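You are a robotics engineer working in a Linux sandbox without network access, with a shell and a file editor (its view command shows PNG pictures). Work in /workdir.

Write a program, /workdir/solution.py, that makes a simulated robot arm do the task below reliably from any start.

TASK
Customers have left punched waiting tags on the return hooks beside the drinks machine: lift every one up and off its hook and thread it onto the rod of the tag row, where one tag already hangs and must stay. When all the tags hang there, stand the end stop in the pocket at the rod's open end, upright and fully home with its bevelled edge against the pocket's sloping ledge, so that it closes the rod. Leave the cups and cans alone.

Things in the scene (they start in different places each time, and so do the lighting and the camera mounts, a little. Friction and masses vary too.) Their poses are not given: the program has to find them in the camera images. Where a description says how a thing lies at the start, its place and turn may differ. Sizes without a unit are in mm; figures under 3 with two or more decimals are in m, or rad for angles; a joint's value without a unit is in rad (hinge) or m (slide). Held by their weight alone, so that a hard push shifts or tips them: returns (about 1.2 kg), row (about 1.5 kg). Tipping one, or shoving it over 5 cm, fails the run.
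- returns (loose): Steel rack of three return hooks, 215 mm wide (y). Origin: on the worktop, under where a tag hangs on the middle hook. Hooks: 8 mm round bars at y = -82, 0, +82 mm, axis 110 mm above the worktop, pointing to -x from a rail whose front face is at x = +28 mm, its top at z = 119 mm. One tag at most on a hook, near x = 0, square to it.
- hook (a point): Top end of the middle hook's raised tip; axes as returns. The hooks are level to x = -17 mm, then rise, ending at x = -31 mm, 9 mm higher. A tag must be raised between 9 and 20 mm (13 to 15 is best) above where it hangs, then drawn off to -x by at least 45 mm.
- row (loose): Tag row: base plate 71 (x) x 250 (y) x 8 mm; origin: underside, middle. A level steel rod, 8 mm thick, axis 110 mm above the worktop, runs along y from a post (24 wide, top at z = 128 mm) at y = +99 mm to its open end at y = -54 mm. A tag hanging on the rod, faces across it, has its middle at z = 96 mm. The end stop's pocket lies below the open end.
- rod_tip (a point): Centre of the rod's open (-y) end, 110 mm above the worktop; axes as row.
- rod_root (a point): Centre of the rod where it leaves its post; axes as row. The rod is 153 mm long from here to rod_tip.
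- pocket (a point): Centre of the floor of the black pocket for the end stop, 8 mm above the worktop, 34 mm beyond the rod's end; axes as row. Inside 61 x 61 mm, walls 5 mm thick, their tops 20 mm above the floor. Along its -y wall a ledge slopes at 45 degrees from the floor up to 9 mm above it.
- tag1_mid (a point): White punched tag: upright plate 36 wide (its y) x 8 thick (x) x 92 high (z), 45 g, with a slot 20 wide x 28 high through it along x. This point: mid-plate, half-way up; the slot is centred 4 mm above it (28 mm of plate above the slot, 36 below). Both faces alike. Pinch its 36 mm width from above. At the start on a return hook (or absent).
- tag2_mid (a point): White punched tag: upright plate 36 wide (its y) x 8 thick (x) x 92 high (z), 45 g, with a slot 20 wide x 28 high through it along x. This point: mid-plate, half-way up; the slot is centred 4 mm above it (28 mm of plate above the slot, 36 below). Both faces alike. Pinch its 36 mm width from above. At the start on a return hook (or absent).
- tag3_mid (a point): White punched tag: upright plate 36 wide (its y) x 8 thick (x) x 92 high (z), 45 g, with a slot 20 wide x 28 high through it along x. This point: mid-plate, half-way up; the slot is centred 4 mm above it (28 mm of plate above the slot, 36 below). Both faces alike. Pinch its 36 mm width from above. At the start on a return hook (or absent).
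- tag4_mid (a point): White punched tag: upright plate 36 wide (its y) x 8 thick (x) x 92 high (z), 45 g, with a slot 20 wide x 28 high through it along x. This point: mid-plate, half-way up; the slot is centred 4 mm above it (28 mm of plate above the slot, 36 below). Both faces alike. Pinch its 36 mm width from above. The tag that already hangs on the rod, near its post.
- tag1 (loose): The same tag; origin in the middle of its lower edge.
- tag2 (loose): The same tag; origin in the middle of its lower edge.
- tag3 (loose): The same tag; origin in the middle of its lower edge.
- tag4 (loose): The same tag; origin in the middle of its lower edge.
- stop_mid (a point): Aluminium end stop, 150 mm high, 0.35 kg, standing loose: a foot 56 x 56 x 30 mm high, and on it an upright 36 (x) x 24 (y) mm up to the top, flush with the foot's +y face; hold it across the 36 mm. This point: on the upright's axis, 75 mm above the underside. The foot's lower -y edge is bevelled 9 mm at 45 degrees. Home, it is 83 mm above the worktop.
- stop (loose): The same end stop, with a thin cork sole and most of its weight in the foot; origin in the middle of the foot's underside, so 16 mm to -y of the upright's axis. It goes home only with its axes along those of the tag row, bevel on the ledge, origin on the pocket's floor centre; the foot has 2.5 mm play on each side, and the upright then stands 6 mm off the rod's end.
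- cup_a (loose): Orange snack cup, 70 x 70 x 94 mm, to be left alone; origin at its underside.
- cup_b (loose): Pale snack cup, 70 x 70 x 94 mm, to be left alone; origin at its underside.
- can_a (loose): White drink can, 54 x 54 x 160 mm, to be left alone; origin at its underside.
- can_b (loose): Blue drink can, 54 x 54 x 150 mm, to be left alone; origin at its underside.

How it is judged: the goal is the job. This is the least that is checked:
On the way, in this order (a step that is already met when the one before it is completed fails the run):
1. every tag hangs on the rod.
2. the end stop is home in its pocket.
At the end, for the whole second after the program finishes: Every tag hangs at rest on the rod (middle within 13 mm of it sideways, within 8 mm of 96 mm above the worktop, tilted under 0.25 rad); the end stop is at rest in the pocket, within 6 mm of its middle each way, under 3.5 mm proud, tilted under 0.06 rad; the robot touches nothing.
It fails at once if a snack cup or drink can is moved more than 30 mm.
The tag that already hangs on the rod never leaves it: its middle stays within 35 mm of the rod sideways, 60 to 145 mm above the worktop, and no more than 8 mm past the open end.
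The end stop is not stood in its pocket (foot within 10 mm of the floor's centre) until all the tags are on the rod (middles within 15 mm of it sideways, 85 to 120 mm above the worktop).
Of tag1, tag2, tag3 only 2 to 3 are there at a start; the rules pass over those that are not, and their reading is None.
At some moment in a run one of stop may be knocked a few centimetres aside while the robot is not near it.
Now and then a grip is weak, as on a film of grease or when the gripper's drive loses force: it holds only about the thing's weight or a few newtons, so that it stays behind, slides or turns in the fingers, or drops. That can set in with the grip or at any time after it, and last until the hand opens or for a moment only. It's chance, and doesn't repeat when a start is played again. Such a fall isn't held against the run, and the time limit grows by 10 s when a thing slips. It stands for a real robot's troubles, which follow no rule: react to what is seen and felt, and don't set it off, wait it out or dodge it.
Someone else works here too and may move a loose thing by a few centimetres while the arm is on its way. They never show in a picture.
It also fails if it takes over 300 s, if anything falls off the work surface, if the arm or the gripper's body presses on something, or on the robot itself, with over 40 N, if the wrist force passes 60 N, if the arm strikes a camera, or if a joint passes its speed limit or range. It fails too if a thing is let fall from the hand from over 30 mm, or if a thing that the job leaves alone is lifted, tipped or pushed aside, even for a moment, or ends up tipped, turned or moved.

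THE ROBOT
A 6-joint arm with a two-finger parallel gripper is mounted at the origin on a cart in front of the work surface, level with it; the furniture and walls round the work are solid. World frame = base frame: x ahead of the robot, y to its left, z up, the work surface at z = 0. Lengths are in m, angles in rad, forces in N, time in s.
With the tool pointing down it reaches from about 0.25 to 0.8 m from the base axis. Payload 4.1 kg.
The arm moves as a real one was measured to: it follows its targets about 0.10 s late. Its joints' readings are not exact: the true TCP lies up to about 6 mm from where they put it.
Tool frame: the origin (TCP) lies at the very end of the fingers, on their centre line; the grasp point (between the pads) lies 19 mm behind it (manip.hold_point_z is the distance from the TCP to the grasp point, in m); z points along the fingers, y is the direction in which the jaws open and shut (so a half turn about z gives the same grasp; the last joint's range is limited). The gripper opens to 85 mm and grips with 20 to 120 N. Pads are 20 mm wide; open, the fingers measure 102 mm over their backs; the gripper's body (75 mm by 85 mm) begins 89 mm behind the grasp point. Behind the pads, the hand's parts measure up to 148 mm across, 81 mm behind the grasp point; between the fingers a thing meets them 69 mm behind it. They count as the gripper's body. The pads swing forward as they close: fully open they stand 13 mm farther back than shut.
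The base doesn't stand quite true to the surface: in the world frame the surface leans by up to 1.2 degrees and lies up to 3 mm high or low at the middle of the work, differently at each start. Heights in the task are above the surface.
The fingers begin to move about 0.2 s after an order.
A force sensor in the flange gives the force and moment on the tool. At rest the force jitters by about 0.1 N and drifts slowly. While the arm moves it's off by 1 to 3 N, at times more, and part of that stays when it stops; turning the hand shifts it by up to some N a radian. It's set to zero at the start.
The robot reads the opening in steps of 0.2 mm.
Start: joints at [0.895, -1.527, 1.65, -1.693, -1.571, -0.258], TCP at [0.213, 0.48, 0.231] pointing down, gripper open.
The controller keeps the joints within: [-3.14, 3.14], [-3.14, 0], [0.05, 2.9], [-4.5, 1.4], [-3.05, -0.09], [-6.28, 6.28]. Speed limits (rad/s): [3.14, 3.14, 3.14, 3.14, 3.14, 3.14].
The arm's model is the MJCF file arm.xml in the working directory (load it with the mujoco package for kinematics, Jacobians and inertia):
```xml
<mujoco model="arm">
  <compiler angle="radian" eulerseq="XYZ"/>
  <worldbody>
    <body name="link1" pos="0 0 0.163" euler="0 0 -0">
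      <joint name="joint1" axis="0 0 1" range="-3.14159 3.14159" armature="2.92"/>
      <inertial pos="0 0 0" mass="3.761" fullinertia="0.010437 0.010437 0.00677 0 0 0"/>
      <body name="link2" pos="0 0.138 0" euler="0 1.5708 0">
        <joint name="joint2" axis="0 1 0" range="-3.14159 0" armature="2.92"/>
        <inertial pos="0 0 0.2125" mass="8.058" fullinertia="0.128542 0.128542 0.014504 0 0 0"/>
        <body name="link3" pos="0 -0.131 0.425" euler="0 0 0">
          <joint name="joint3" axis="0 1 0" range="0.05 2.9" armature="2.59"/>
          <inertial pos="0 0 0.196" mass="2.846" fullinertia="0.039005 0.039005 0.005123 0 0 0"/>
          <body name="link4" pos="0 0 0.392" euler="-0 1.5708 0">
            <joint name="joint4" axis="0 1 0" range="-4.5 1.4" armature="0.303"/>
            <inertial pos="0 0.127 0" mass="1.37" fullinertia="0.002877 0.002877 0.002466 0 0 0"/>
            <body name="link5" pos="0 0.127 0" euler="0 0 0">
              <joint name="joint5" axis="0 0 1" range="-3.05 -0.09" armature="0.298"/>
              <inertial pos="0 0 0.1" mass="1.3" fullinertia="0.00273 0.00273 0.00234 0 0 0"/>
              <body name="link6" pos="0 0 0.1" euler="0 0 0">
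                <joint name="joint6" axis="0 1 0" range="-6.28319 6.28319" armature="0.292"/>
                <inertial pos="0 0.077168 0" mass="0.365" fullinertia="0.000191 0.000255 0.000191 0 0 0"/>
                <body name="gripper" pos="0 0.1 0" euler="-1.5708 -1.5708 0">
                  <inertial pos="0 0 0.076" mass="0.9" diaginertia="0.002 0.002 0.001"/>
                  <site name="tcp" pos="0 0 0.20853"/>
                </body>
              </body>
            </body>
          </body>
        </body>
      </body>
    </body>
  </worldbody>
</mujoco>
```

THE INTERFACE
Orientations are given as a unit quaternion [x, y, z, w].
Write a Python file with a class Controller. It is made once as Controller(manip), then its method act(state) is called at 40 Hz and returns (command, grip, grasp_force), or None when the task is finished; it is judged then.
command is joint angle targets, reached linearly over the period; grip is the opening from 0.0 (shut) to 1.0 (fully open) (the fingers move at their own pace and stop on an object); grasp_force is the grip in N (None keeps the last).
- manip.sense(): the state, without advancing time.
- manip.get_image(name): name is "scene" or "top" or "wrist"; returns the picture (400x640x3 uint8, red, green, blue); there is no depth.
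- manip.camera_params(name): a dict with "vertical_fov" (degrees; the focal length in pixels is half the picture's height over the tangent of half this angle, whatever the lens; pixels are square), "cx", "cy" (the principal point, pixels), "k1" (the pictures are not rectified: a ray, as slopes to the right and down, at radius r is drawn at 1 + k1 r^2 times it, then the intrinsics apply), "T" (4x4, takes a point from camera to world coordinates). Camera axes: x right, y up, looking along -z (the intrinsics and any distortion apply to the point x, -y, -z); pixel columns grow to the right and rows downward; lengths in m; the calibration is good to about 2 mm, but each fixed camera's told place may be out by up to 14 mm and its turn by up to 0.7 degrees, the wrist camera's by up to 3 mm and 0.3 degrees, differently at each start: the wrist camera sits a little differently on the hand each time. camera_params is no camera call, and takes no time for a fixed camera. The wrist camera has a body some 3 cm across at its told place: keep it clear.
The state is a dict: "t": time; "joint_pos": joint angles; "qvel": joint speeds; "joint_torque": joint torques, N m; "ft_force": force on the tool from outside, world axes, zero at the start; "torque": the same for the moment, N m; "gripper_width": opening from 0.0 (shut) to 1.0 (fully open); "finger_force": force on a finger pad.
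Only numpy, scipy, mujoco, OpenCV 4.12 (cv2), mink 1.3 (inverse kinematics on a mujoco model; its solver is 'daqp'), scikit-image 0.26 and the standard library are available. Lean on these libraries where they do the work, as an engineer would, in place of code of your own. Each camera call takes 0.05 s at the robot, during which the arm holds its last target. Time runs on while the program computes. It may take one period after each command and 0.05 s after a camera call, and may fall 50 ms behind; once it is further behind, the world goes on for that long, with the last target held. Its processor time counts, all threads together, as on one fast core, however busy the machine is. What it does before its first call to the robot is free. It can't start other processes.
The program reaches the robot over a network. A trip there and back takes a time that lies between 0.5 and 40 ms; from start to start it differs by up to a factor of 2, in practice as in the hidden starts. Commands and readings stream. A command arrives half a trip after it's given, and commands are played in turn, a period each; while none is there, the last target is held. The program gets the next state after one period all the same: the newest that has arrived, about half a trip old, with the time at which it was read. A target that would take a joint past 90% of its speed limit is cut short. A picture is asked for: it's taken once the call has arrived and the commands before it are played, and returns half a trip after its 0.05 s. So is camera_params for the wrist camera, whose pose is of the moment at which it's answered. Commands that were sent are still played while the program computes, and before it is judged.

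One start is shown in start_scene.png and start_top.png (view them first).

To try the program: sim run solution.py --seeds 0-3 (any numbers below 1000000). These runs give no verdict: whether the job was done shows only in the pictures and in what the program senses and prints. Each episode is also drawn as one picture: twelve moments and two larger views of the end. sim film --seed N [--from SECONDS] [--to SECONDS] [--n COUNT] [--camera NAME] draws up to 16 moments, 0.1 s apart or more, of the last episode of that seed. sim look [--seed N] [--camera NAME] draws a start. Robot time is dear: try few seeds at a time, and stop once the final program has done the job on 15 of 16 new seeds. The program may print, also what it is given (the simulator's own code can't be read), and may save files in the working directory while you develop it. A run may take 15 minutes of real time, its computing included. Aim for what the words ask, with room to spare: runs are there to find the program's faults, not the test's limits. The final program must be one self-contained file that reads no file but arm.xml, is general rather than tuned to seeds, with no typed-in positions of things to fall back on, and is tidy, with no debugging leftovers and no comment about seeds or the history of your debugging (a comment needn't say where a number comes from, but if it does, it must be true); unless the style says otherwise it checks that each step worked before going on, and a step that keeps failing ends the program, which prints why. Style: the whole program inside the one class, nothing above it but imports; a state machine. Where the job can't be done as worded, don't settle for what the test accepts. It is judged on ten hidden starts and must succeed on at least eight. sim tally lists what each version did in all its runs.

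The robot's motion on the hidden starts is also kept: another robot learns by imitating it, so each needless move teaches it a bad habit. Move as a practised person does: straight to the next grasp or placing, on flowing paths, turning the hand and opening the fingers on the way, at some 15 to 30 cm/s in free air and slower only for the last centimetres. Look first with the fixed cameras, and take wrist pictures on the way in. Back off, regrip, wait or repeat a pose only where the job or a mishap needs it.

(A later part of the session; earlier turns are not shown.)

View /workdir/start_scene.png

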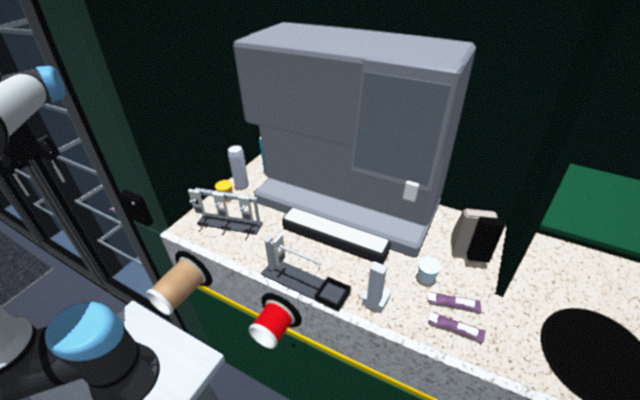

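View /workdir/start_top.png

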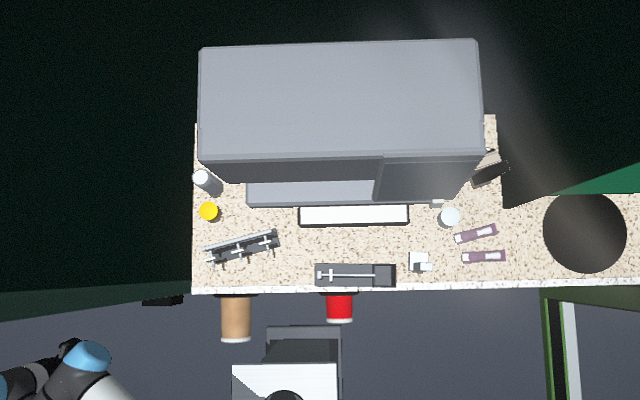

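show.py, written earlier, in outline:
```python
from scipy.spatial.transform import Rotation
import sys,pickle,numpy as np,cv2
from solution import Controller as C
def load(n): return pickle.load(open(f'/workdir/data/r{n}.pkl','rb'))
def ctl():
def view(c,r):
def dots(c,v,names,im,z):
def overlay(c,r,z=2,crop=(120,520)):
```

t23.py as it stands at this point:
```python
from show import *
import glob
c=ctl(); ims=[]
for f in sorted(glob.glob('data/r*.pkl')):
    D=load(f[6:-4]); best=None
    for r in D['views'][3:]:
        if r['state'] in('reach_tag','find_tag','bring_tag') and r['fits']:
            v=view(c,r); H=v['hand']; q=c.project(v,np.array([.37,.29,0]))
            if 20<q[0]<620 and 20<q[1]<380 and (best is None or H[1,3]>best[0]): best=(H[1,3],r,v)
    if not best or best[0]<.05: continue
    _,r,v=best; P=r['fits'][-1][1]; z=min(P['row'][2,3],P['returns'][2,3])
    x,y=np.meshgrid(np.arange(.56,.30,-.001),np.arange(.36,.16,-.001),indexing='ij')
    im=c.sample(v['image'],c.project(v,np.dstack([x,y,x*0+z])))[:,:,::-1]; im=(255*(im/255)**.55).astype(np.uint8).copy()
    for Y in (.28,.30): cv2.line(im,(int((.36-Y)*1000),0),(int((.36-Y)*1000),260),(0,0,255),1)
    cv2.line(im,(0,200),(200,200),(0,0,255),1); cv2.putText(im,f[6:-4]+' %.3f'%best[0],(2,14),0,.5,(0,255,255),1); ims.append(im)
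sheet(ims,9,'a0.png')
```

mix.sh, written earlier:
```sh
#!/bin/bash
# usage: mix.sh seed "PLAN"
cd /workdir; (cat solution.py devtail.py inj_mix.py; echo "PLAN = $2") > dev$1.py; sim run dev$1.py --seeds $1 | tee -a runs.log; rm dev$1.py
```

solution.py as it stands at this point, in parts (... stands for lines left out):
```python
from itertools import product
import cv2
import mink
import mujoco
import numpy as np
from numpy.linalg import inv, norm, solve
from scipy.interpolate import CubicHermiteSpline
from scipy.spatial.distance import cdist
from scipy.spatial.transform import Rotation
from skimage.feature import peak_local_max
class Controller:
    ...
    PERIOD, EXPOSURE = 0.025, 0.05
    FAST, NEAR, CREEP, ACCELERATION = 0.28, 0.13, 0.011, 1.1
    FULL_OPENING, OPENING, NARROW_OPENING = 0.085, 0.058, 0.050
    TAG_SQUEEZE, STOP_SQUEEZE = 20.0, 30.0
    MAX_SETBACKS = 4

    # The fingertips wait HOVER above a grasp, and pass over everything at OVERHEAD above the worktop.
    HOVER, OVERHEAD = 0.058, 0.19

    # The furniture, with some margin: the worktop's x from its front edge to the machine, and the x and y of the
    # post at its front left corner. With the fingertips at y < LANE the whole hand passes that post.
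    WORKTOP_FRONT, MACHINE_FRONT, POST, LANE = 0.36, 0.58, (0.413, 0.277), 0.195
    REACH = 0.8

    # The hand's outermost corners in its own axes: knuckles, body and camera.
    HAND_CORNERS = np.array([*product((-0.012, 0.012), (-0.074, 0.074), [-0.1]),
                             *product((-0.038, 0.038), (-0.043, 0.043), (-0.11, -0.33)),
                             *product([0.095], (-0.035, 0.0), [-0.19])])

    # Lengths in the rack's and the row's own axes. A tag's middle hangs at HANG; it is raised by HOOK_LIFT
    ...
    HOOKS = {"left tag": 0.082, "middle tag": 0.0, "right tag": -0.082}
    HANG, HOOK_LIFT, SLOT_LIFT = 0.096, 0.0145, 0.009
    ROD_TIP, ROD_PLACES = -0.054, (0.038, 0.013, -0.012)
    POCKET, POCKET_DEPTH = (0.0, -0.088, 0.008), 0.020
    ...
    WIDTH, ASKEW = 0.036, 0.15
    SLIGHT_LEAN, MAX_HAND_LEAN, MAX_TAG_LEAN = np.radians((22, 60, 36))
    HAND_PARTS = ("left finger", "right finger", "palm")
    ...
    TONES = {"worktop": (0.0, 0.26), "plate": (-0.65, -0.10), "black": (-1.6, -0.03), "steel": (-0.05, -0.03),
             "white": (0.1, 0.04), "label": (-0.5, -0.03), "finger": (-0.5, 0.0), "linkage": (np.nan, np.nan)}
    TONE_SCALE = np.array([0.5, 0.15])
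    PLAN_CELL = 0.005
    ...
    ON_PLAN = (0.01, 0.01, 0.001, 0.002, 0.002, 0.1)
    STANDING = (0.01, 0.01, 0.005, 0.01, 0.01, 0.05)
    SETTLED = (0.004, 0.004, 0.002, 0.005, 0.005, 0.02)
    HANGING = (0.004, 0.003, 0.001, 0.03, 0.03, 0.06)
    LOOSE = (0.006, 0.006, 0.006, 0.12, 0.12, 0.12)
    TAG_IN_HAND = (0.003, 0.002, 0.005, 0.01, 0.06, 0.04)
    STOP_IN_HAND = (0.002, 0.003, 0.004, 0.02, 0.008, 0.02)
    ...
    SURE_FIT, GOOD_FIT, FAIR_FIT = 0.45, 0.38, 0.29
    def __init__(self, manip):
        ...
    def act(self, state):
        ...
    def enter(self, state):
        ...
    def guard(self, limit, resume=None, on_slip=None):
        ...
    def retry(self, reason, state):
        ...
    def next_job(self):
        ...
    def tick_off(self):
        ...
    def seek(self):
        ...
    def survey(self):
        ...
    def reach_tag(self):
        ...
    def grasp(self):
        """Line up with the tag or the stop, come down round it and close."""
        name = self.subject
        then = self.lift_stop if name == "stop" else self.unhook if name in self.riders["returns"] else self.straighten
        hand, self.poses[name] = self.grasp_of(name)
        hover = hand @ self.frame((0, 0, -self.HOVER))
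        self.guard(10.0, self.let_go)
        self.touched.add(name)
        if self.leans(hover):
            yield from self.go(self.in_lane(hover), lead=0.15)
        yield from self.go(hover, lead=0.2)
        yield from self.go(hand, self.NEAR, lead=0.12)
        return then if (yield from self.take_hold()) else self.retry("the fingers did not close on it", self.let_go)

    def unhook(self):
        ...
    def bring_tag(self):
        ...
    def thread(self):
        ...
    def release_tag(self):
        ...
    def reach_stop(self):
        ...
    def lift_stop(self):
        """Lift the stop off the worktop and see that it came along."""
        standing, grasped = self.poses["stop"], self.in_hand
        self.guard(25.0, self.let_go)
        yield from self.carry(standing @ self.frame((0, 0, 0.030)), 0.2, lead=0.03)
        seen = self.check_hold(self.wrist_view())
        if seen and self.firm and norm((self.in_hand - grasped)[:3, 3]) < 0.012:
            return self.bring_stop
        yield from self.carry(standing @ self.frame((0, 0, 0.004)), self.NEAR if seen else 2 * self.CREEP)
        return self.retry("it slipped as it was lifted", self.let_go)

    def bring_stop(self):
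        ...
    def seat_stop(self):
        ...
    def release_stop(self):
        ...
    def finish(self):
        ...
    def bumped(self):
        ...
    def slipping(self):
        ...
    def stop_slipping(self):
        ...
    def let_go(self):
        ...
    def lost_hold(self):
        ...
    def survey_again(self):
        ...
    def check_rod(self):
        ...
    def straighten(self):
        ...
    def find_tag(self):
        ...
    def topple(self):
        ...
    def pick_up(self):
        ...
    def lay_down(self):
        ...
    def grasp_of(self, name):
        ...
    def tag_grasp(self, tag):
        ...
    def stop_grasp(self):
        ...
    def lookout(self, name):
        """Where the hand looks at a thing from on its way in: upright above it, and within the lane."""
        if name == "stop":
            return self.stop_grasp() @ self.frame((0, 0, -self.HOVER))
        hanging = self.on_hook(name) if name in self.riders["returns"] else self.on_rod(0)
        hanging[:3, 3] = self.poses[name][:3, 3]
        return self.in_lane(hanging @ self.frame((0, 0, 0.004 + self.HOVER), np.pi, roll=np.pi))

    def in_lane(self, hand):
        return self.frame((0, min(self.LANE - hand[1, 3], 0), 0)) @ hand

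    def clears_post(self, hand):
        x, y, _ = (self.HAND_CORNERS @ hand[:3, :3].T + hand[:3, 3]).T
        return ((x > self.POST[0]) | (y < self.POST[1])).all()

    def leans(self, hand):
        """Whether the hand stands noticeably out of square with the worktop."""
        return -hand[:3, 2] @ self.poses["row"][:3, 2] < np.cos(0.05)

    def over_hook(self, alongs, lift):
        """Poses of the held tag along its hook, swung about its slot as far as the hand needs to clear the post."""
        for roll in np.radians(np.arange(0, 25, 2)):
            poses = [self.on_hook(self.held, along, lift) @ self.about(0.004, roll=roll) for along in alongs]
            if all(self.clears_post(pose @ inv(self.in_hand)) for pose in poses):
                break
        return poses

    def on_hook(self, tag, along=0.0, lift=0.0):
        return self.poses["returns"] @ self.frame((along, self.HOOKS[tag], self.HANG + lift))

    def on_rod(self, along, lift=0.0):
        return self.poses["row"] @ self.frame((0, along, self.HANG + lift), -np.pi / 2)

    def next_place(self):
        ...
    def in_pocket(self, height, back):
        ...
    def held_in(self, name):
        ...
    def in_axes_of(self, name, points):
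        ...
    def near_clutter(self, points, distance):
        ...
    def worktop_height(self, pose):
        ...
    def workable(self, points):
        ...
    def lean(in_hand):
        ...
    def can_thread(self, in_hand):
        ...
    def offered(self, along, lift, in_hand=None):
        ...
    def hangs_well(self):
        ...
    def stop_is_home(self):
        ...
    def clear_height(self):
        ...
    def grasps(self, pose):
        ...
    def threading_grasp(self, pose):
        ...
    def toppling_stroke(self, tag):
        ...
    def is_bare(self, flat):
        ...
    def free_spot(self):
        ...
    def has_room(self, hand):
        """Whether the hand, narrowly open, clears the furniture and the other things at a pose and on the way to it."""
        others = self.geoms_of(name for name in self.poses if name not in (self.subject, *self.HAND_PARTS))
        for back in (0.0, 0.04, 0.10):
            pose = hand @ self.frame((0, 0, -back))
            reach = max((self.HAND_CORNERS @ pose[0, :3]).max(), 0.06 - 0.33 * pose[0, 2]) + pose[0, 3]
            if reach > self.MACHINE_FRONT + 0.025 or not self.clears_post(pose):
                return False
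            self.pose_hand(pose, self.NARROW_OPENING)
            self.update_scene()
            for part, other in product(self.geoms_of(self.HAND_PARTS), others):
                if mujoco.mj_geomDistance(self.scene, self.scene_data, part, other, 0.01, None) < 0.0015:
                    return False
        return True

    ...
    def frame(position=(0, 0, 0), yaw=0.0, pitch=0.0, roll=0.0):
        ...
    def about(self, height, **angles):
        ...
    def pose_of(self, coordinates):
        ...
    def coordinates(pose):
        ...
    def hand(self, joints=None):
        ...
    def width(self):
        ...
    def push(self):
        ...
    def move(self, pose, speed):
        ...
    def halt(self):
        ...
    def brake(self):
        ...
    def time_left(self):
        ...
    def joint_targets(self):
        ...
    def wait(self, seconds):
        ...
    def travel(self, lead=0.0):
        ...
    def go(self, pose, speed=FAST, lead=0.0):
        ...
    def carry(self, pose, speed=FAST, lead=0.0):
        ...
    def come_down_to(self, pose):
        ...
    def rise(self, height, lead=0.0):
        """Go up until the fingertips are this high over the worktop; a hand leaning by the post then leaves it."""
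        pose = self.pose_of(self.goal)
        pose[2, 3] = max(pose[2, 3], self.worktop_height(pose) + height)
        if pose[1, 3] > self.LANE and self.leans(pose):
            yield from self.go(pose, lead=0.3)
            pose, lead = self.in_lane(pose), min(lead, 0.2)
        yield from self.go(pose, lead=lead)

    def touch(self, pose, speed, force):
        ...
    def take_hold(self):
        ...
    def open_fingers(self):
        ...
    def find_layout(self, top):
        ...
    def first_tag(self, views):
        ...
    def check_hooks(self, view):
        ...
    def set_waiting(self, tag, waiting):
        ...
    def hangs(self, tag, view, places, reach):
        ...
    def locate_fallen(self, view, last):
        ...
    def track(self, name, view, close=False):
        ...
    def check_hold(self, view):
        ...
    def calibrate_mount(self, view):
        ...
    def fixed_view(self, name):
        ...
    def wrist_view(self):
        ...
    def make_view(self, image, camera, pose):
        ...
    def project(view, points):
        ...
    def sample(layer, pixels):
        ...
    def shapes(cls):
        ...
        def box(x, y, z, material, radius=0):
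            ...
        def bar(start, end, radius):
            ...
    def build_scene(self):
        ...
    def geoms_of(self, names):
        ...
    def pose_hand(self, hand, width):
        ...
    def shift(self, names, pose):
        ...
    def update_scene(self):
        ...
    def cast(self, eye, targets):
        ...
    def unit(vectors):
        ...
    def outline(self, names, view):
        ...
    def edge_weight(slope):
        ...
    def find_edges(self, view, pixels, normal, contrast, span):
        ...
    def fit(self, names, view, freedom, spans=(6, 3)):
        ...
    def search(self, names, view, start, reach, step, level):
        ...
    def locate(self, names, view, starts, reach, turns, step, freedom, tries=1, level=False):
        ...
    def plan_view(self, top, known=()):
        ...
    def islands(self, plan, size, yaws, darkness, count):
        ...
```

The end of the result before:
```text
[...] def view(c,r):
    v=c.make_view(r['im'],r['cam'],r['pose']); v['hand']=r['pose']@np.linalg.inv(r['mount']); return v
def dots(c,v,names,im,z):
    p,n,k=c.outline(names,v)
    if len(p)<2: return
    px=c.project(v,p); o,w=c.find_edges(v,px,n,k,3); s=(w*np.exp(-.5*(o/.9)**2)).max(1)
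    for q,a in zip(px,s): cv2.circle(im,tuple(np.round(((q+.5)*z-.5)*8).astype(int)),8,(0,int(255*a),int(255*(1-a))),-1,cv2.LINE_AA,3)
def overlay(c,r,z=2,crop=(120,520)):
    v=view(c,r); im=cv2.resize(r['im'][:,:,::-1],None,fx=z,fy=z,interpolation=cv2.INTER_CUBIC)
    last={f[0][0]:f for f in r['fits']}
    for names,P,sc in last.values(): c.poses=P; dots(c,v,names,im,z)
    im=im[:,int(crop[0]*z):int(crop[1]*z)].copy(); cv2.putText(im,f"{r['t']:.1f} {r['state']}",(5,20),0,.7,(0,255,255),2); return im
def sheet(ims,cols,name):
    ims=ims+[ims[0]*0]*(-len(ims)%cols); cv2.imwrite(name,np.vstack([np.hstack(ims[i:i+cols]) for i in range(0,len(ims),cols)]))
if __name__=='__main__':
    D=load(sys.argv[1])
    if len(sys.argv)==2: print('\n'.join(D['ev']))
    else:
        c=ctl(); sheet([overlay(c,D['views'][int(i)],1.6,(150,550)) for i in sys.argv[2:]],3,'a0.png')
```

```bash
cd /workdir && sed -n 298,330p solution.py; echo ......; sed -n 895,1026p solution.py
```

```bash
cd /workdir && sim film --seed 221 --from 2.9 --to 13 --n 12 --camera wrist; ls -t data | head; ls data | wc -l; sim tally | tail -30
```

```text
        if seen and self.firm and norm((self.in_hand - grasped)[:3, 3]) < 0.012:
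            return self.bring_stop
        yield from self.carry(standing @ self.frame((0, 0, 0.004)), self.NEAR if seen else 2 * self.CREEP)
        return self.retry("it slipped as it was lifted", self.let_go)

    def bring_stop(self):
        """Carry the stop, as high as the things on the way ask, to just over the pocket."""
        self.guard(12.0, self.bring_stop, self.stop_slipping)
        height = self.clear_height()
        lifted = self.pose_of(self.goal) @ self.in_hand
        lifted[2, 3] = self.worktop_height(lifted) + height
        yield from self.carry(lifted, lead=0.4)
        if height > 0.1:
            yield from self.carry(self.in_pocket(height, 0.004), lead=0.25)
        yield from self.carry(self.in_pocket(self.POCKET_DEPTH + 0.018, 0.002))
        return self.seat_stop

    def seat_stop(self):
        """Line the foot up with the pocket and lower it, creeping past the rim and onto the floor."""
        yield from self.wait(0.075)
        view = self.wrist_view()
        if not (self.track("row", view, close=True) and self.check_hold(view)):
            return self.retry("the foot and the pocket cannot be made out", self.seat_stop)
        sole = self.held_in("row")[2, 3] - self.POCKET[2]
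        self.guard(20.0, self.seat_stop, self.slipping)
        rim = self.POCKET_DEPTH
        for height, speed in ((rim + 0.004, 0.06), (rim - 0.003, self.CREEP), (0.004, 0.035), (-0.006, self.CREEP)):
            hand = self.in_pocket(height, 0.0005) @ inv(self.in_hand)
            if height < sole and (yield from self.touch(hand, speed, 5.0)):
                break
        if self.held_in("row")[2, 3] - self.POCKET[2] < 0.007:
            return self.release_stop
        self.guard(None)
......
        self.riders["returns"] = others + [tag] if waiting else others

    def hangs(self, tag, view, places, reach):
        """Whether a tag hangs within `reach` along its bar of one of the places, straight or else askew."""
        last, view = self.poses[tag], {**view, "least points": 60}
        for swings, turns, enough in (([0], [0], self.GOOD_FIT),
                                      (0.19 * np.arange(-2, 3), (-0.2, 0, 0.2), self.FAIR_FIT + 0.04)):
            starts = [place @ self.frame(roll=swing) for place in places for swing in swings]
            if self.locate([tag], view, starts, (reach, 0.004, 0), turns, 0.002, self.HANGING, tries=3) > enough:
                return True
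        self.poses[tag] = last
        return False

    def locate_fallen(self, view, last):
        """Search the worktop for the subject: flat, upright where it fell, on its long edge, or leaning."""
        tile, floor, turns = 0.07, self.worktop_height(last), np.arange(24) * np.pi / 12
        tiles = list(product(np.arange(self.WORKTOP_FRONT + 0.01, self.MACHINE_FRONT, tile),
                                       view["hand"][1, 3] + tile * np.arange(-2, 3)))
        for places, tilts, least in ((tiles, [(90, 0)], 150), ([last[:2, 3]], [(0, 0), (12, 0)], 100),
                                     (tiles, [(0, 90)], 165), (tiles, [(68, 0), (112, 0), (40, 0), (140, 0)], 170)):
            starts = [self.frame((*place, floor + 0.003), turn, -pitch, roll)
                      for place, (pitch, roll), turn in product(places, np.radians(tilts), turns)]
            for start in starts:
                start[2, 3] += abs(start[2, :3]) @ (0.004, 0.015, 0.046)
            score = self.locate([self.subject], {**view, "least points": least}, starts, (tile / 2, tile / 2, 0), [0],
                                0.005, self.LOOSE, tries=30, level=True)
            if score > self.GOOD_FIT and self.workable(self.poses[self.subject][:3, 3]):
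                return True
        return False

    def track(self, name, view, close=False):
        """Find a standing thing near where it was last seen, or else farther off; false if it is not there."""
        last = self.poses[name]
        for reach in ((0.004, 0.004, 0), (0.006, 0.044, 0)) if close else ():
            if self.locate([name], view, [last], reach, [0], 0.002, self.SETTLED) > self.GOOD_FIT:
                return True
        view = {**view, "least points": 120}
        turn, all_round = (0.12, 26) if name == "stop" else (0.04, 10)
        for reach, count in (0.048, 1), (0.09, all_round):
            turns = turn * np.arange(-count, count + 1)
            if self.locate([name], view, [last], (reach, reach, 0), turns, 0.004, self.STANDING, 3) > self.GOOD_FIT:
                return True
        self.shift([name], last)
        return False

    def check_hold(self, view):
        """Measure how the held thing sits in the fingers, in case it slid or turned; false if it cannot be made out."""
        name, hand = self.held, view["hand"]
        freedom = self.STOP_IN_HAND if name == "stop" else self.TAG_IN_HAND
        reach = (0, 0.004, 0.006) if name == "stop" else (0.004, 0, 0.006)
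        score, pose = self.fit([name], view, freedom), self.poses[name]
        slides = (-0.012, 0, 0.012, 0.024)
        near = [(slide, 0) for slide in slides] + [(0.004, turn) for turn in (-0.16, -0.08, 0.08, 0.16)]
        for slips, margin in (near, 0.04), (product(slides, 0.08 * np.arange(-7, 8)), 0.08):
            starts = [hand @ self.frame((0, 0, slide)) @ self.about(-0.015, pitch=turn) @ self.in_hand
                      for slide, turn in slips]
            found = self.locate([name], view, starts, reach, [0], 0.0015, freedom, tries=3)
            if found > max(score + margin, self.GOOD_FIT + 0.02):
                score, pose = found, self.poses[name]
            if score > self.SURE_FIT:
                break
        if score > self.FAIR_FIT:
            self.in_hand = inv(hand) @ pose
        self.poses[name] = hand @ self.in_hand
        return score > self.FAIR_FIT

    def calibrate_mount(self, view):
        """Shift the wrist camera on the hand so that the fingers appear where they are."""
        modelled, shift_only = self.poses["left finger"], (0.002, 0.002, 0.002, 1e-4, 1e-4, 1e-4)
        if self.fit(["left finger", "right finger"], view, shift_only, spans=(8, 4, 3)) > self.GOOD_FIT:
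            self.mount[:3, 3] -= (inv(modelled) @ self.poses["left finger"])[:3, 3]

    # ---------------------------------------------------------------- pictures

    def fixed_view(self, name):
        return self.make_view(self.manip.get_image(name), self.cameras[name], self.cameras[name]["T"])

    def wrist_view(self):
        """A wrist picture, with the model's hand posed as it was when the picture was taken."""
        before = self.manip.sense()
        image = self.manip.get_image("wrist")
        after = self.state = self.manip.sense()
        joints = CubicHermiteSpline(*([before[key], after[key]] for key in ("t", "joint_pos", "qvel")))
        hand = self.hand(joints(max(after["t"] - self.EXPOSURE, before["t"])))
        self.pose_hand(hand, self.width())
        if self.held:
            self.poses[self.held] = hand @ self.in_hand
        return {**self.make_view(image, self.cameras["wrist"], hand @ self.mount), "hand": hand}

    def make_view(self, image, camera, pose):
        """A picture with its camera, and its log brightness and warmth; shadows hardly change the warmth."""
        image = image.astype(np.float32)
        logs = np.log(cv2.GaussianBlur(image, (0, 0), 0.7) + 15)
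        tones = cv2.transform(logs, np.array([[1 / 3, 1 / 3, 1 / 3], [2, -1, -1]]) / self.TONE_SCALE[:, None])
        focal = image.shape[0] / 2 / np.tan(np.radians(camera["vertical_fov"]) / 2)
        return {"image": image, "tones": tones, "gradients": {}, "pose": pose, "focal": focal,
                "centre": (camera["cx"], camera["cy"]), "k1": camera["k1"], "least points": 40}

    @staticmethod
    def project(view, points):
        x, y, z = np.moveaxis((points - view["pose"][:3, 3]) @ view["pose"][:3, :3], -1, 0)
        depth = np.maximum(-z, 0.01)
        right, down = x / depth, -y / depth
        scale = view["focal"] * (1 + view["k1"] * np.minimum(right * right + down * down, 3.0))
        return np.stack([view["centre"][0] + scale * right, view["centre"][1] + scale * down], -1)

    @staticmethod
    def sample(layer, pixels):
        return cv2.remap(layer, pixels.astype(np.float32), None, cv2.INTER_LINEAR, borderMode=cv2.BORDER_REPLICATE)

    # ---------------------------------------------------------------- shapes and outline fitting

    @classmethod
    def shapes(cls):
        """Each thing as rounded boxes and bars, in mm; sizes not given with the task were measured in pictures."""
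        def box(x, y, z, material, radius=0):
            low, high = np.sort([x, y, z]).T / 1000
            return (low + high) / 2, (high - low) / 2, np.eye(3), radius / 1000, material, False

        def bar(start, end, radius):
            start, end = np.array([start, end]) / 1000
            axes = Rotation.align_vectors([end - start], [[0, 0, 1]])[0].as_matrix()
            half = radius / 1000 + np.array([0, 0, norm(end - start) / 2])
            return (start + end) / 2, half, axes, radius / 1000, "steel", True

        tag = [box((-4, 4), (-18, 18), (18, 46), "white", 1.75), box((-4, 4), (-18, 18), (-46, -10), "white", 1.75),
               box((-4, 4), (-18, -10), (-12, 20), "white", 1.75), box((-4, 4), (10, 18), (-12, 20), "white", 1.75),
               box((-4.1, 4.1), (-13, 13), (-42, -18), "label")]
        shapes = dict.fromkeys([*cls.HOOKS, "hanging tag"], tag)
        shapes["returns"] = [box((-9, 51), (-107.5, 107.5), (0, 5), "plate"),
                             box((28, 40), (-106, 106), (103, 119), "steel", 2.5),
                             *(bar((34, y, 8), (34, y, 105), 6) for y in (-100, 100)),
```

```text
picture: /workdir/pics/part_5_221.png
r6920.pkl
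r6921.pkl
r6927.pkl
r6420.pkl
r6416.pkl
r6421.pkl
r5864.pkl
r5726.pkl
r5725.pkl
r5577.pkl
64
versions 1-16: 51 runs
version 17, dev28.py: 1 runs, on seeds 28; peak wrist force 26 N, highest fall 138 mm, largest shift of a thing to be left alone 0 mm
version 18, dev32.py: 1 runs, on seeds 32; peak wrist force 2 N, highest fall 97 mm, largest shift of a thing to be left alone 0 mm
version 19, dev33.py: 1 runs, on seeds 33; peak wrist force 2 N, highest fall 120 mm, largest shift of a thing to be left alone 0 mm
version 20, dev28.py: 1 runs, on seeds 28; peak wrist force 61 N, highest fall 0 mm, largest shift of a thing to be left alone 0 mm
version 21, dev34.py: 1 runs, on seeds 34; peak wrist force 2 N, highest fall 92 mm, largest shift of a thing to be left alone 0 mm
version 22, dev32.py: 1 runs, on seeds 32; peak wrist force 2 N, highest fall 98 mm, largest shift of a thing to be left alone 0 mm
version 23, dev32.py: 1 runs, on seeds 32; peak wrist force 10 N, highest fall 2 mm, largest shift of a thing to be left alone 0 mm
version 24, dev28.py: 1 runs, on seeds 28; peak wrist force 15 N, highest fall 8 mm, largest shift of a thing to be left alone 0 mm
version 25, dev32.py: 1 runs, on seeds 32; peak wrist force 24 N, highest fall 3 mm, largest shift of a thing to be left alone 0 mm
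version 26, dev32.py: 1 runs, on seeds 32; peak wrist force 2 N, highest fall 0 mm, largest shift of a thing to be left alone 0 mm
version 27, dev179.py: 4 runs, on seeds 170,179,227-228; peak wrist force 52 N, highest fall 0 mm, largest shift of a thing to be left alone 0 mm
version 28, dev228.py: 4 runs, on seeds 139,179,221,228; peak wrist force 41 N, highest fall 1 mm, largest shift of a thing to be left alone 7 mm
The program as it stands hasn't run.
```

View /workdir/pics/part_5_221.png

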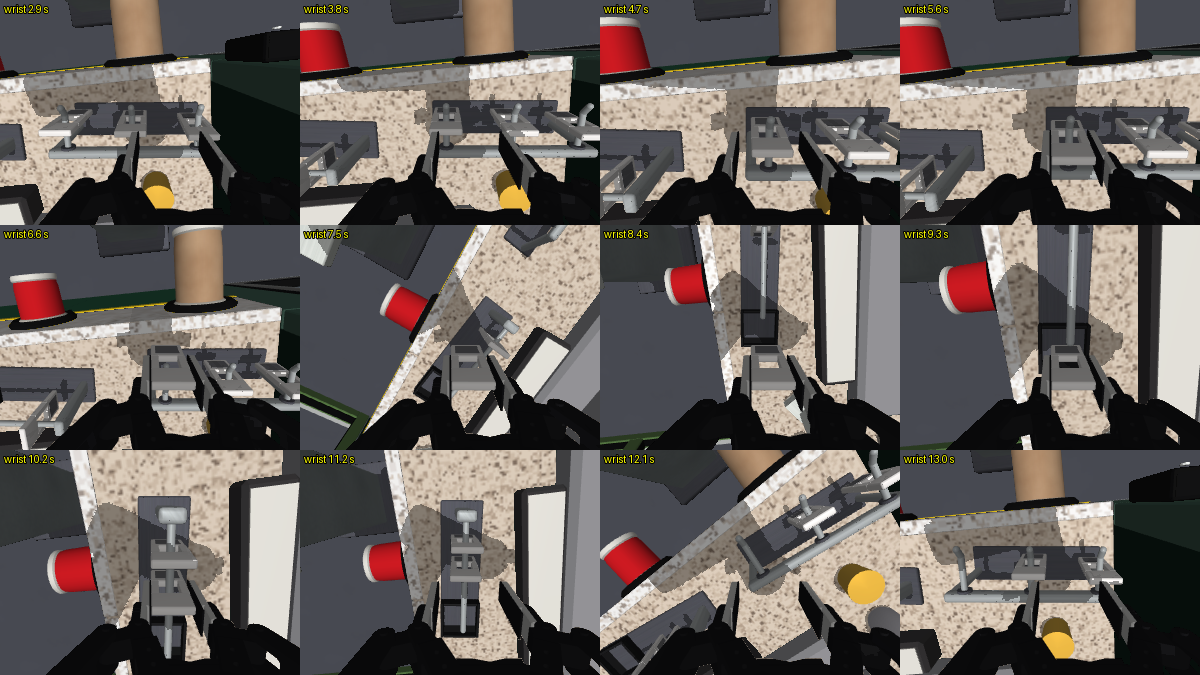

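```bash
cd /workdir && cat t22.py; cat t18.py; ls *.pkl 2>/dev/null; ls tops | head -3; ls tops | wc -l
```

```bash
cd /workdir && sim film --seed 221 --from 22 --to 24.1 --n 2 --camera scene; sim film --seed 221 --from 22 --to 24.1 --n 2 --camera top
```

```text
from show import *
import glob
c=ctl(); c.held=None; c.setbacks={}; c.ruled_out=None; cam=pickle.load(open('data/p0_0_921.pkl','rb'))['top'][1]
for f in sorted(glob.glob('tops/*')):
    c.poses={}; c.riders={}; v=c.make_view(cv2.imread(f)[:,:,::-1].copy(),cam,cam['T']); c.find_layout(v); G=c.grasp_pose('stop'); S=c.poses['stop']
    flip=G[:3,0]@S[:3,1]<0
    if flip or S[0,3]>.5 or c.poses['row'][0,3]>.5 or c.poses['returns'][0,3]>.51 or c.poses['returns'][1,3]>.135: print(f[5:8],'flip' if flip else '    ','stop',S[:2,3].round(2),'yaw %.2f'%c.coordinates(G)[3],'row',c.poses['row'][:2,3].round(2),'rack',c.poses['returns'][:2,3].round(2))
from show import *
import glob,time
c=ctl(); base=c.locate; R=[]
def L(*a,**k):
    s=base(*a,**k); log.append(s); return s
c.locate=L
for f in sorted(glob.glob('data/r*.pkl')):
    D=load(f[6:-4])
    for i,r in enumerate(D['views']):
        if r['state'] in('reach_tag','release_tag') and r['fits'] and all(k in c.edges for k in r['before']):
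            v=view(c,r)
            for names,P,sc in r['fits']:
                tag=names[0]
                if tag not in c.HOOKS: continue
                c.poses=dict(P); log=[]
                if r['state']=='reach_tag': pl=c.on_hook(tag); reach=.016
                else: pl=c.on_rod(c.in_axes_of('row',P[tag][:3,3])[1]); reach=.012
                t=time.time(); ok=c.hangs(tag,v,[pl],reach); t=time.time()-t
                if len(log)>1: print(f[6:-4],i,r['state'],tag,'was %.2f'%sc,ok,np.round(log,2),np.degrees(np.arccos((np.linalg.inv(pl)@c.poses[tag])[2,2])).round(),'%.0f ms'%(t*1000))
cams0.pkl
poses0.pkl
100.png
101.png
102.png
130
```

```text
picture: /workdir/pics/part_6_221.png
picture: /workdir/pics/part_7_221.png
```

```bash
cd /workdir && cat > t23.py <<'E'
from show import *
import glob
c=ctl(); c.held=None; c.setbacks={}; c.ruled_out=None; cam=pickle.load(open('data/p0_0_921.pkl','rb'))['top'][1]
out={}
for f in sorted(glob.glob('tops/*')):
    c.poses={}; c.riders={}; v=c.make_view(cv2.imread(f)[:,:,::-1].copy(),cam,cam['T']); c.find_layout(v)
    out[int(f[5:8])]=(dict(c.poses),c.clutter)
    G=c.stop_grasp(); K=c.HAND_CORNERS@G[:3,:3].T+G[:3,3]
    k=K[:4][K[:4,0].argmax()]; b=K[4:12][K[4:12,0].argmax()]
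    if max(k[0],b[0])>.555: print(f[5:8],'tcp',G[:2,3].round(3),'yaw %.2f'%c.coordinates(G)[3],'knuckle',k[:2].round(3),'body',b[:2].round(3),'pocket',c.in_pocket(0,0)[:2,3].round(3))
pickle.dump(out,open('layouts.pkl','wb'))
P=np.array([(p['row']@[0,-.088,0,1])[:2] for p,_ in out.values()]); print('pocket',P.min(0),P.max(0))
S=np.array([p['stop'][:2,3] for p,_ in out.values()]); print('stop',S.min(0),S.max(0), np.percentile(S[:,0],[50,75,90,95]))
E
python3 t23.py
```

View /workdir/pics/part_6_221.png

View /workdir/tops/221.png

```text
105 tcp [ 0.49 -0.43] yaw 1.38 knuckle [ 0.56 -0.43] body [ 0.54 -0.4 ] pocket [ 0.42 -0.23]
121 tcp [ 0.49 -0.39] yaw 1.31 knuckle [ 0.56 -0.39] body [ 0.54 -0.36] pocket [ 0.42 -0.25]
165 tcp [ 0.5  -0.46] yaw 1.90 knuckle [ 0.57 -0.45] body [ 0.55 -0.48] pocket [0.5  0.06]
166 tcp [ 0.52 -0.44] yaw 2.96 knuckle [ 0.54 -0.37] body [ 0.56 -0.41] pocket [0.44 0.03]
179 tcp [ 0.52 -0.42] yaw 4.26 knuckle [ 0.59 -0.44] body [ 0.57 -0.4 ] pocket [ 0.49 -0.28]
205 tcp [ 0.5  -0.47] yaw 4.42 knuckle [ 0.57 -0.47] body [ 0.55 -0.44] pocket [ 0.41 -0.37]
212 tcp [ 0.51 -0.45] yaw 2.94 knuckle [ 0.54 -0.38] body [ 0.56 -0.41] pocket [0.54 0.03]
216 tcp [ 0.48 -0.45] yaw 4.83 knuckle [ 0.56 -0.46] body [ 0.53 -0.48] pocket [ 0.45 -0.25]
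221 tcp [ 0.51 -0.43] yaw 2.20 knuckle [ 0.57 -0.4 ] body [ 0.57 -0.44] pocket [ 0.42 -0.24]
pocket [ 0.38 -0.37] [0.54 0.08]
stop [ 0.36 -0.49] [ 0.51 -0.28] [0.43 0.45 0.48 0.49]
```

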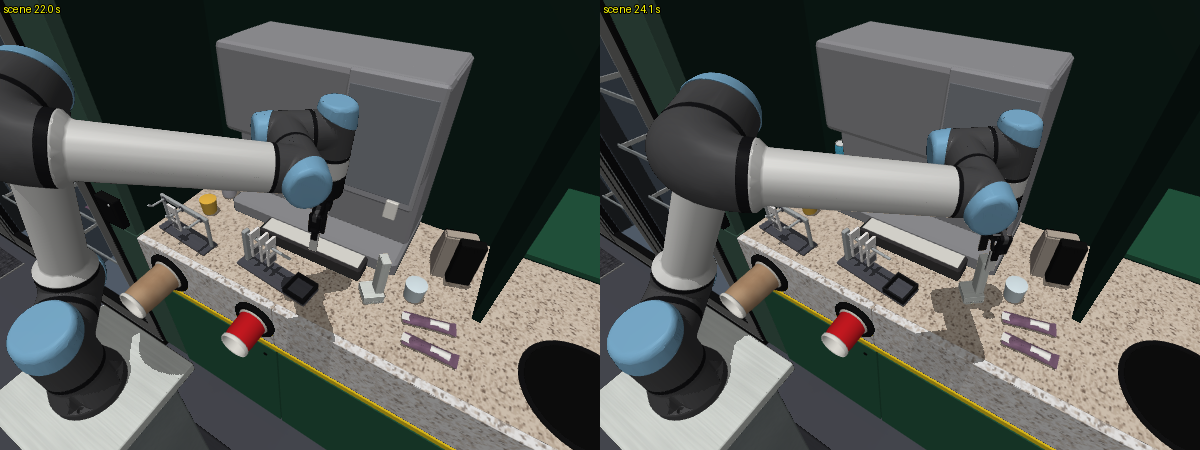

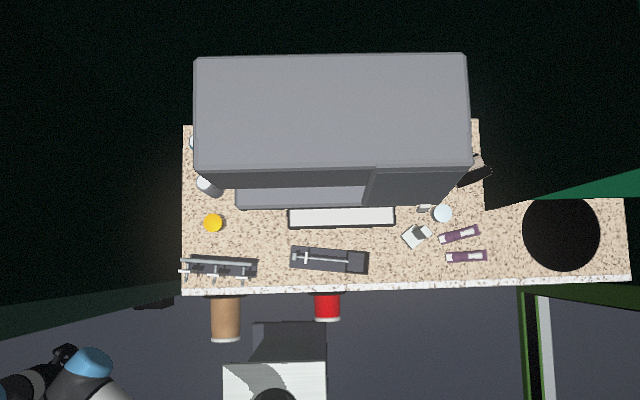

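```bash
cd /workdir && cp solution.py v4.py && python3 - <<'E'
s=open('solution.py').read()
def rep(a,b):
    global s
    assert s.count(a)==1,(s.count(a),a)
    s=s.replace(a,b)
rep('''    # The furniture, with some margin: the worktop's x from its front edge to the machine, and the x and y of the
    # post at its front left corner. With the fingertips at y < LANE the whole hand passes that post.
    WORKTOP_FRONT, MACHINE_FRONT, POST, LANE = 0.36, 0.58, (0.413, 0.277), 0.195
    REACH = 0.8
''','''    # The furniture, with some margin: the worktop's x from its front edge to the machine, the x and y of the post
    # at its front left corner, and those of the card reader that juts from the machine above a low hand's knuckles.
    # With the fingertips at y < LANE the whole hand passes the post.
    WORKTOP_FRONT, MACHINE_FRONT, POST, READER, LANE = 0.36, 0.58, (0.413, 0.277), (0.568, -0.432), 0.195
    REACH = 0.8
''')
rep('''        hover = hand @ self.frame((0, 0, -self.HOVER))
        self.guard(10.0, self.let_go)
''','''        way_in = [*self.under_reader(hand), hand]
        hover = way_in[0] @ self.frame((0, 0, -self.HOVER))
        self.guard(10.0, self.let_go)
''')
rep('''        yield from self.go(hand, self.NEAR, lead=0.12)
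        return then''','''        for pose in way_in:
            yield from self.go(pose, self.NEAR, lead=0.12)
        return then''')
rep("standing @ self.frame((0, 0, 0.030)), 0.2, lead=0.03)","standing @ self.frame((0, 0, 0.024)), 0.2, lead=0.03)")
rep('''        lifted = self.pose_of(self.goal) @ self.in_hand
        lifted[2, 3] = self.worktop_height(lifted) + height
        yield from self.carry(lifted, lead=0.4)
''','''        yield from self.rise(height + self.in_hand[2, 3], lead=0.4)
''')
rep("            return self.stop_grasp() @ self.frame((0, 0, -self.HOVER))\n","            return self.in_lane(self.stop_grasp() @ self.frame((0, 0, -self.HOVER)))\n")
rep('''    def in_lane(self, hand):
        return self.frame((0, min(self.LANE - hand[1, 3], 0), 0)) @ hand

    def clears_post(self, hand):
        x, y, _ = (self.HAND_CORNERS @ hand[:3, :3].T + hand[:3, 3]).T
        return ((x > self.POST[0]) | (y < self.POST[1])).all()
''','''    def in_lane(self, hand):
        """The nearest pose at which the hand, however it turns or rises, passes the post and the card reader."""
        x, y = hand[:2, 3]
        back = min(self.READER[0] - 0.075 - x, 0) if abs(y - self.READER[1]) < 0.1 else 0
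        return self.frame((back, min(self.LANE - y, 0), 0)) @ hand

    def corners(self, hand):
        return (self.HAND_CORNERS @ hand[:3, :3].T + hand[:3, 3]).T

    def clears_post(self, hand):
        x, y, _ = self.corners(hand)
        return ((x > self.POST[0]) | (y < self.POST[1])).all()

    def under_reader(self, hand):
        """The poses that lead in sideways to one with a knuckle under the card reader; none for any other."""
        x, y, _ = self.corners(hand)[:, :4]
        if not ((x > self.READER[0]) & (abs(y - self.READER[1]) < 0.035)).any():
            return []
        beside = hand @ self.frame((-0.035 * np.sign(hand[0, 0]), 0, 0))
        return [self.in_lane(beside), beside]
''')
rep('''        """Go up until the fingertips are this high over the worktop; a hand leaning by the post then leaves it."""
        pose = self.pose_of(self.goal)
''','''        """Go up until the fingertips are this high over the worktop, keeping off the card reader and the post."""
        for pose in reversed(self.under_reader(self.pose_of(self.goal))):
            yield from self.go(pose, self.NEAR, lead=0.15)
        pose = self.pose_of(self.goal)
''')
rep("reach = max((self.HAND_CORNERS @ pose[0, :3]).max(), 0.06 - 0.33 * pose[0, 2]) + pose[0, 3]","reach = max(self.corners(pose)[0].max(), pose[0, 3] + 0.06 - 0.33 * pose[0, 2])")
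open('solution.py','w').write(s)
E
for s in 221 179 165; do ./mix.sh $s "[]" > o$s & done; wait; for s in 221 179 165; do grep -v "  v[0-9]* \|INJECT" o$s | cut -c1-200; done
```

```text
seed 221: stopped at 24.22 s: the arm or the gripper's body pressed on something with over 40 N (gripper body/arm wrist3 on coffee_machine_1_c5) (24.22 s, 0.91 s of it while the program computed)
  peaks (forces smoothed over 0.04 s; joint_speed as a share of its limit): {'wrist_N': 42.83, 'joint_speed': 0.8}; upsets: ['stop was moved 17 mm at 8.9 s']
  printed:
    0.03 >> survey None
    1.67 >> reach_tag left tag
    2.98 >> reach_tag right tag
    4.02 >> grasp right tag
    5.12 >> unhook right tag
    6.08 >> bring_tag right tag
    8.98 >> thread right tag
    10.07 >> release_tag right tag
    10.97 >> reach_tag left tag
    12.67 >> grasp left tag
    14.18 >> unhook left tag
    15.46 >> bring_tag left tag
    19.22 >> thread left tag
    20.11 >> release_tag left tag
    21.00 >> reach_stop stop
    22.55 >> grasp stop
seed 221 drawn, picture: /workdir/pics/film_71_221.png
1 run
seed 179: ran (41.0 s, 0.57 s of it while the program computed)
  peaks (forces smoothed over 0.04 s; joint_speed as a share of its limit): {'wrist_N': 10.59, 'joint_speed': 0.76}
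  printed:
    0.02 >> survey None
    1.52 >> reach_tag middle tag
    3.06 >> grasp middle tag
    4.18 >> unhook middle tag
    5.04 >> bring_tag middle tag
    8.28 >> thread middle tag
    9.37 >> release_tag middle tag
    10.22 >> reach_tag left tag
    12.03 >> grasp left tag
    13.07 >> unhook left tag
    13.53 >> slipping left tag
    13.9 s, left tag: the grip weakened
    13.87 >> unhook left tag
    14.4 s, left tag: it is slipping on the hook
    14.42 >> let_go left tag
    15.24 >> reach_tag left tag
    15.53 >> grasp left tag
    16.57 >> unhook left tag
    17.48 >> bring_tag left tag
    20.93 >> thread left tag
    21.81 >> release_tag left tag
    22.67 >> reach_tag right tag
    24.05 >> grasp right tag
    25.02 >> unhook right tag
    25.91 >> bring_tag right tag
    28.85 >> thread right tag
    29.53 >> release_tag right tag
    30.39 >> reach_stop stop
    32.29 >> grasp stop
    33.54 >> lift_stop stop
    33.98 >> bring_stop stop
    36.12 >> seat_stop stop
    38.36 >> release_stop stop
    38.78 >> finish stop
    Done at 39.5 s: 3 tags threaded and the stop is home.
    saved /workdir/data/r7260.pkl
seed 179 drawn, picture: /workdir/pics/film_72_179.png
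1 run
seed 165: ran (41.68 s, 0.68 s of it while the program computed)
  peaks (forces smoothed over 0.04 s; joint_speed as a share of its limit): {'wrist_N': 16.13, 'joint_speed': 0.8}
  printed:
    0.03 >> survey None
    1.69 >> reach_tag left tag
    3.51 >> grasp left tag
    4.56 >> unhook left tag
    5.46 >> bring_tag left tag
    7.99 >> thread left tag
    9.09 >> release_tag left tag
    9.98 >> reach_tag middle tag
    11.60 >> grasp middle tag
    12.66 >> unhook middle tag
    13.66 >> bring_tag middle tag
    16.19 >> thread middle tag
    17.09 >> release_tag middle tag
    17.98 >> reach_tag right tag
    19.81 >> grasp right tag
    20.81 >> unhook right tag
    21.68 >> bring_tag right tag
    24.40 >> thread right tag
    25.10 >> release_tag right tag
    25.99 >> reach_stop stop
    28.7 s, stop: it has been moved
    28.67 >> reach_stop stop
    30.88 >> grasp stop
    32.61 >> lift_stop stop
    33.05 >> bring_stop stop
    36.73 >> seat_stop stop
    38.94 >> release_stop stop
    39.41 >> finish stop
    Done at 40.1 s: 3 tags threaded and the stop is home.
    saved /workdir/data/r7261.pkl
seed 165 drawn, picture: /workdir/pics/film_70_165.png
1 run
```

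```bash
cd /workdir && tail -12 o221 | cut -c1-200; sim film --seed 221 --from 22.5 --to 24.2 --n 6 --camera scene; sim film --seed 221 --from 22.5 --to 24.2 --n 6 --camera top;  sim film --seed 221 --from 22.5 --to 24.2 --n 6 --camera wrist; grep -A8 "reach_stop" o165 | cut -c1-200
```

```text
    18.32    v11 left tag score 0.51 hand [-0.7 -0.2 -5.3] [180.0 0.6 -0.1] 32 ms
    19.22 >> thread left tag
    19.33    v12 row score 0.53 world [461.0 -184.9 -4.1] [-6.9 0.2 -1.3] 11 ms
    19.33    v12 left tag score 0.50 hand [0.3 -0.0 -2.9] [180.0 0.2 -0.0] 4 ms
    19.33    v12 left tag score 0.51 hand [-0.4 -0.2 -4.8] [-179.8 0.7 -0.0] 24 ms
    20.11 >> release_tag left tag
    20.57    v13 left tag score 0.50 row [0.3 11.5 96.4] [-89.7 -0.2 -0.1] 8 ms
    21.00 >> reach_stop stop
    22.55    v14 stop score 0.55 world [540.5 -442.0 -4.1] [-142.2 -0.7 0.6] 30 ms
    22.55 >> grasp stop
seed 221 drawn, picture: /workdir/pics/film_71_221.png
1 run
picture: /workdir/pics/part_8_221.png
picture: /workdir/pics/part_9_221.png
picture: /workdir/pics/part_10_221.png
    25.99 >> reach_stop stop
    28.67    v18 stop score 0.64 world [509.6 -470.8 -0.9] [-161.4 -0.1 0.7] 24 ms
    28.7 s, stop: it has been moved
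    28.67 >> reach_stop stop
    30.88    v19 stop score 0.60 world [511.7 -472.9 -2.9] [-160.8 -0.1 0.5] 28 ms
    30.88 >> grasp stop
    32.61 >> lift_stop stop
    33.05    v20 stop score 0.57 hand [16.6 0.1 -102.6] [89.6 -0.2 -0.5] 8 ms
    33.05    v20 stop score 0.57 hand [16.6 0.0 -102.2] [89.7 -0.0 -0.4] 24 ms
    33.05 >> bring_stop stop
    36.73 >> seat_stop stop
    36.89    v21 row score 0.74 world [506.2 137.3 -6.4] [-2.2 -0.5 -0.8] 12 ms
```

View /workdir/pics/part_8_221.png

View /workdir/pics/part_10_221.png

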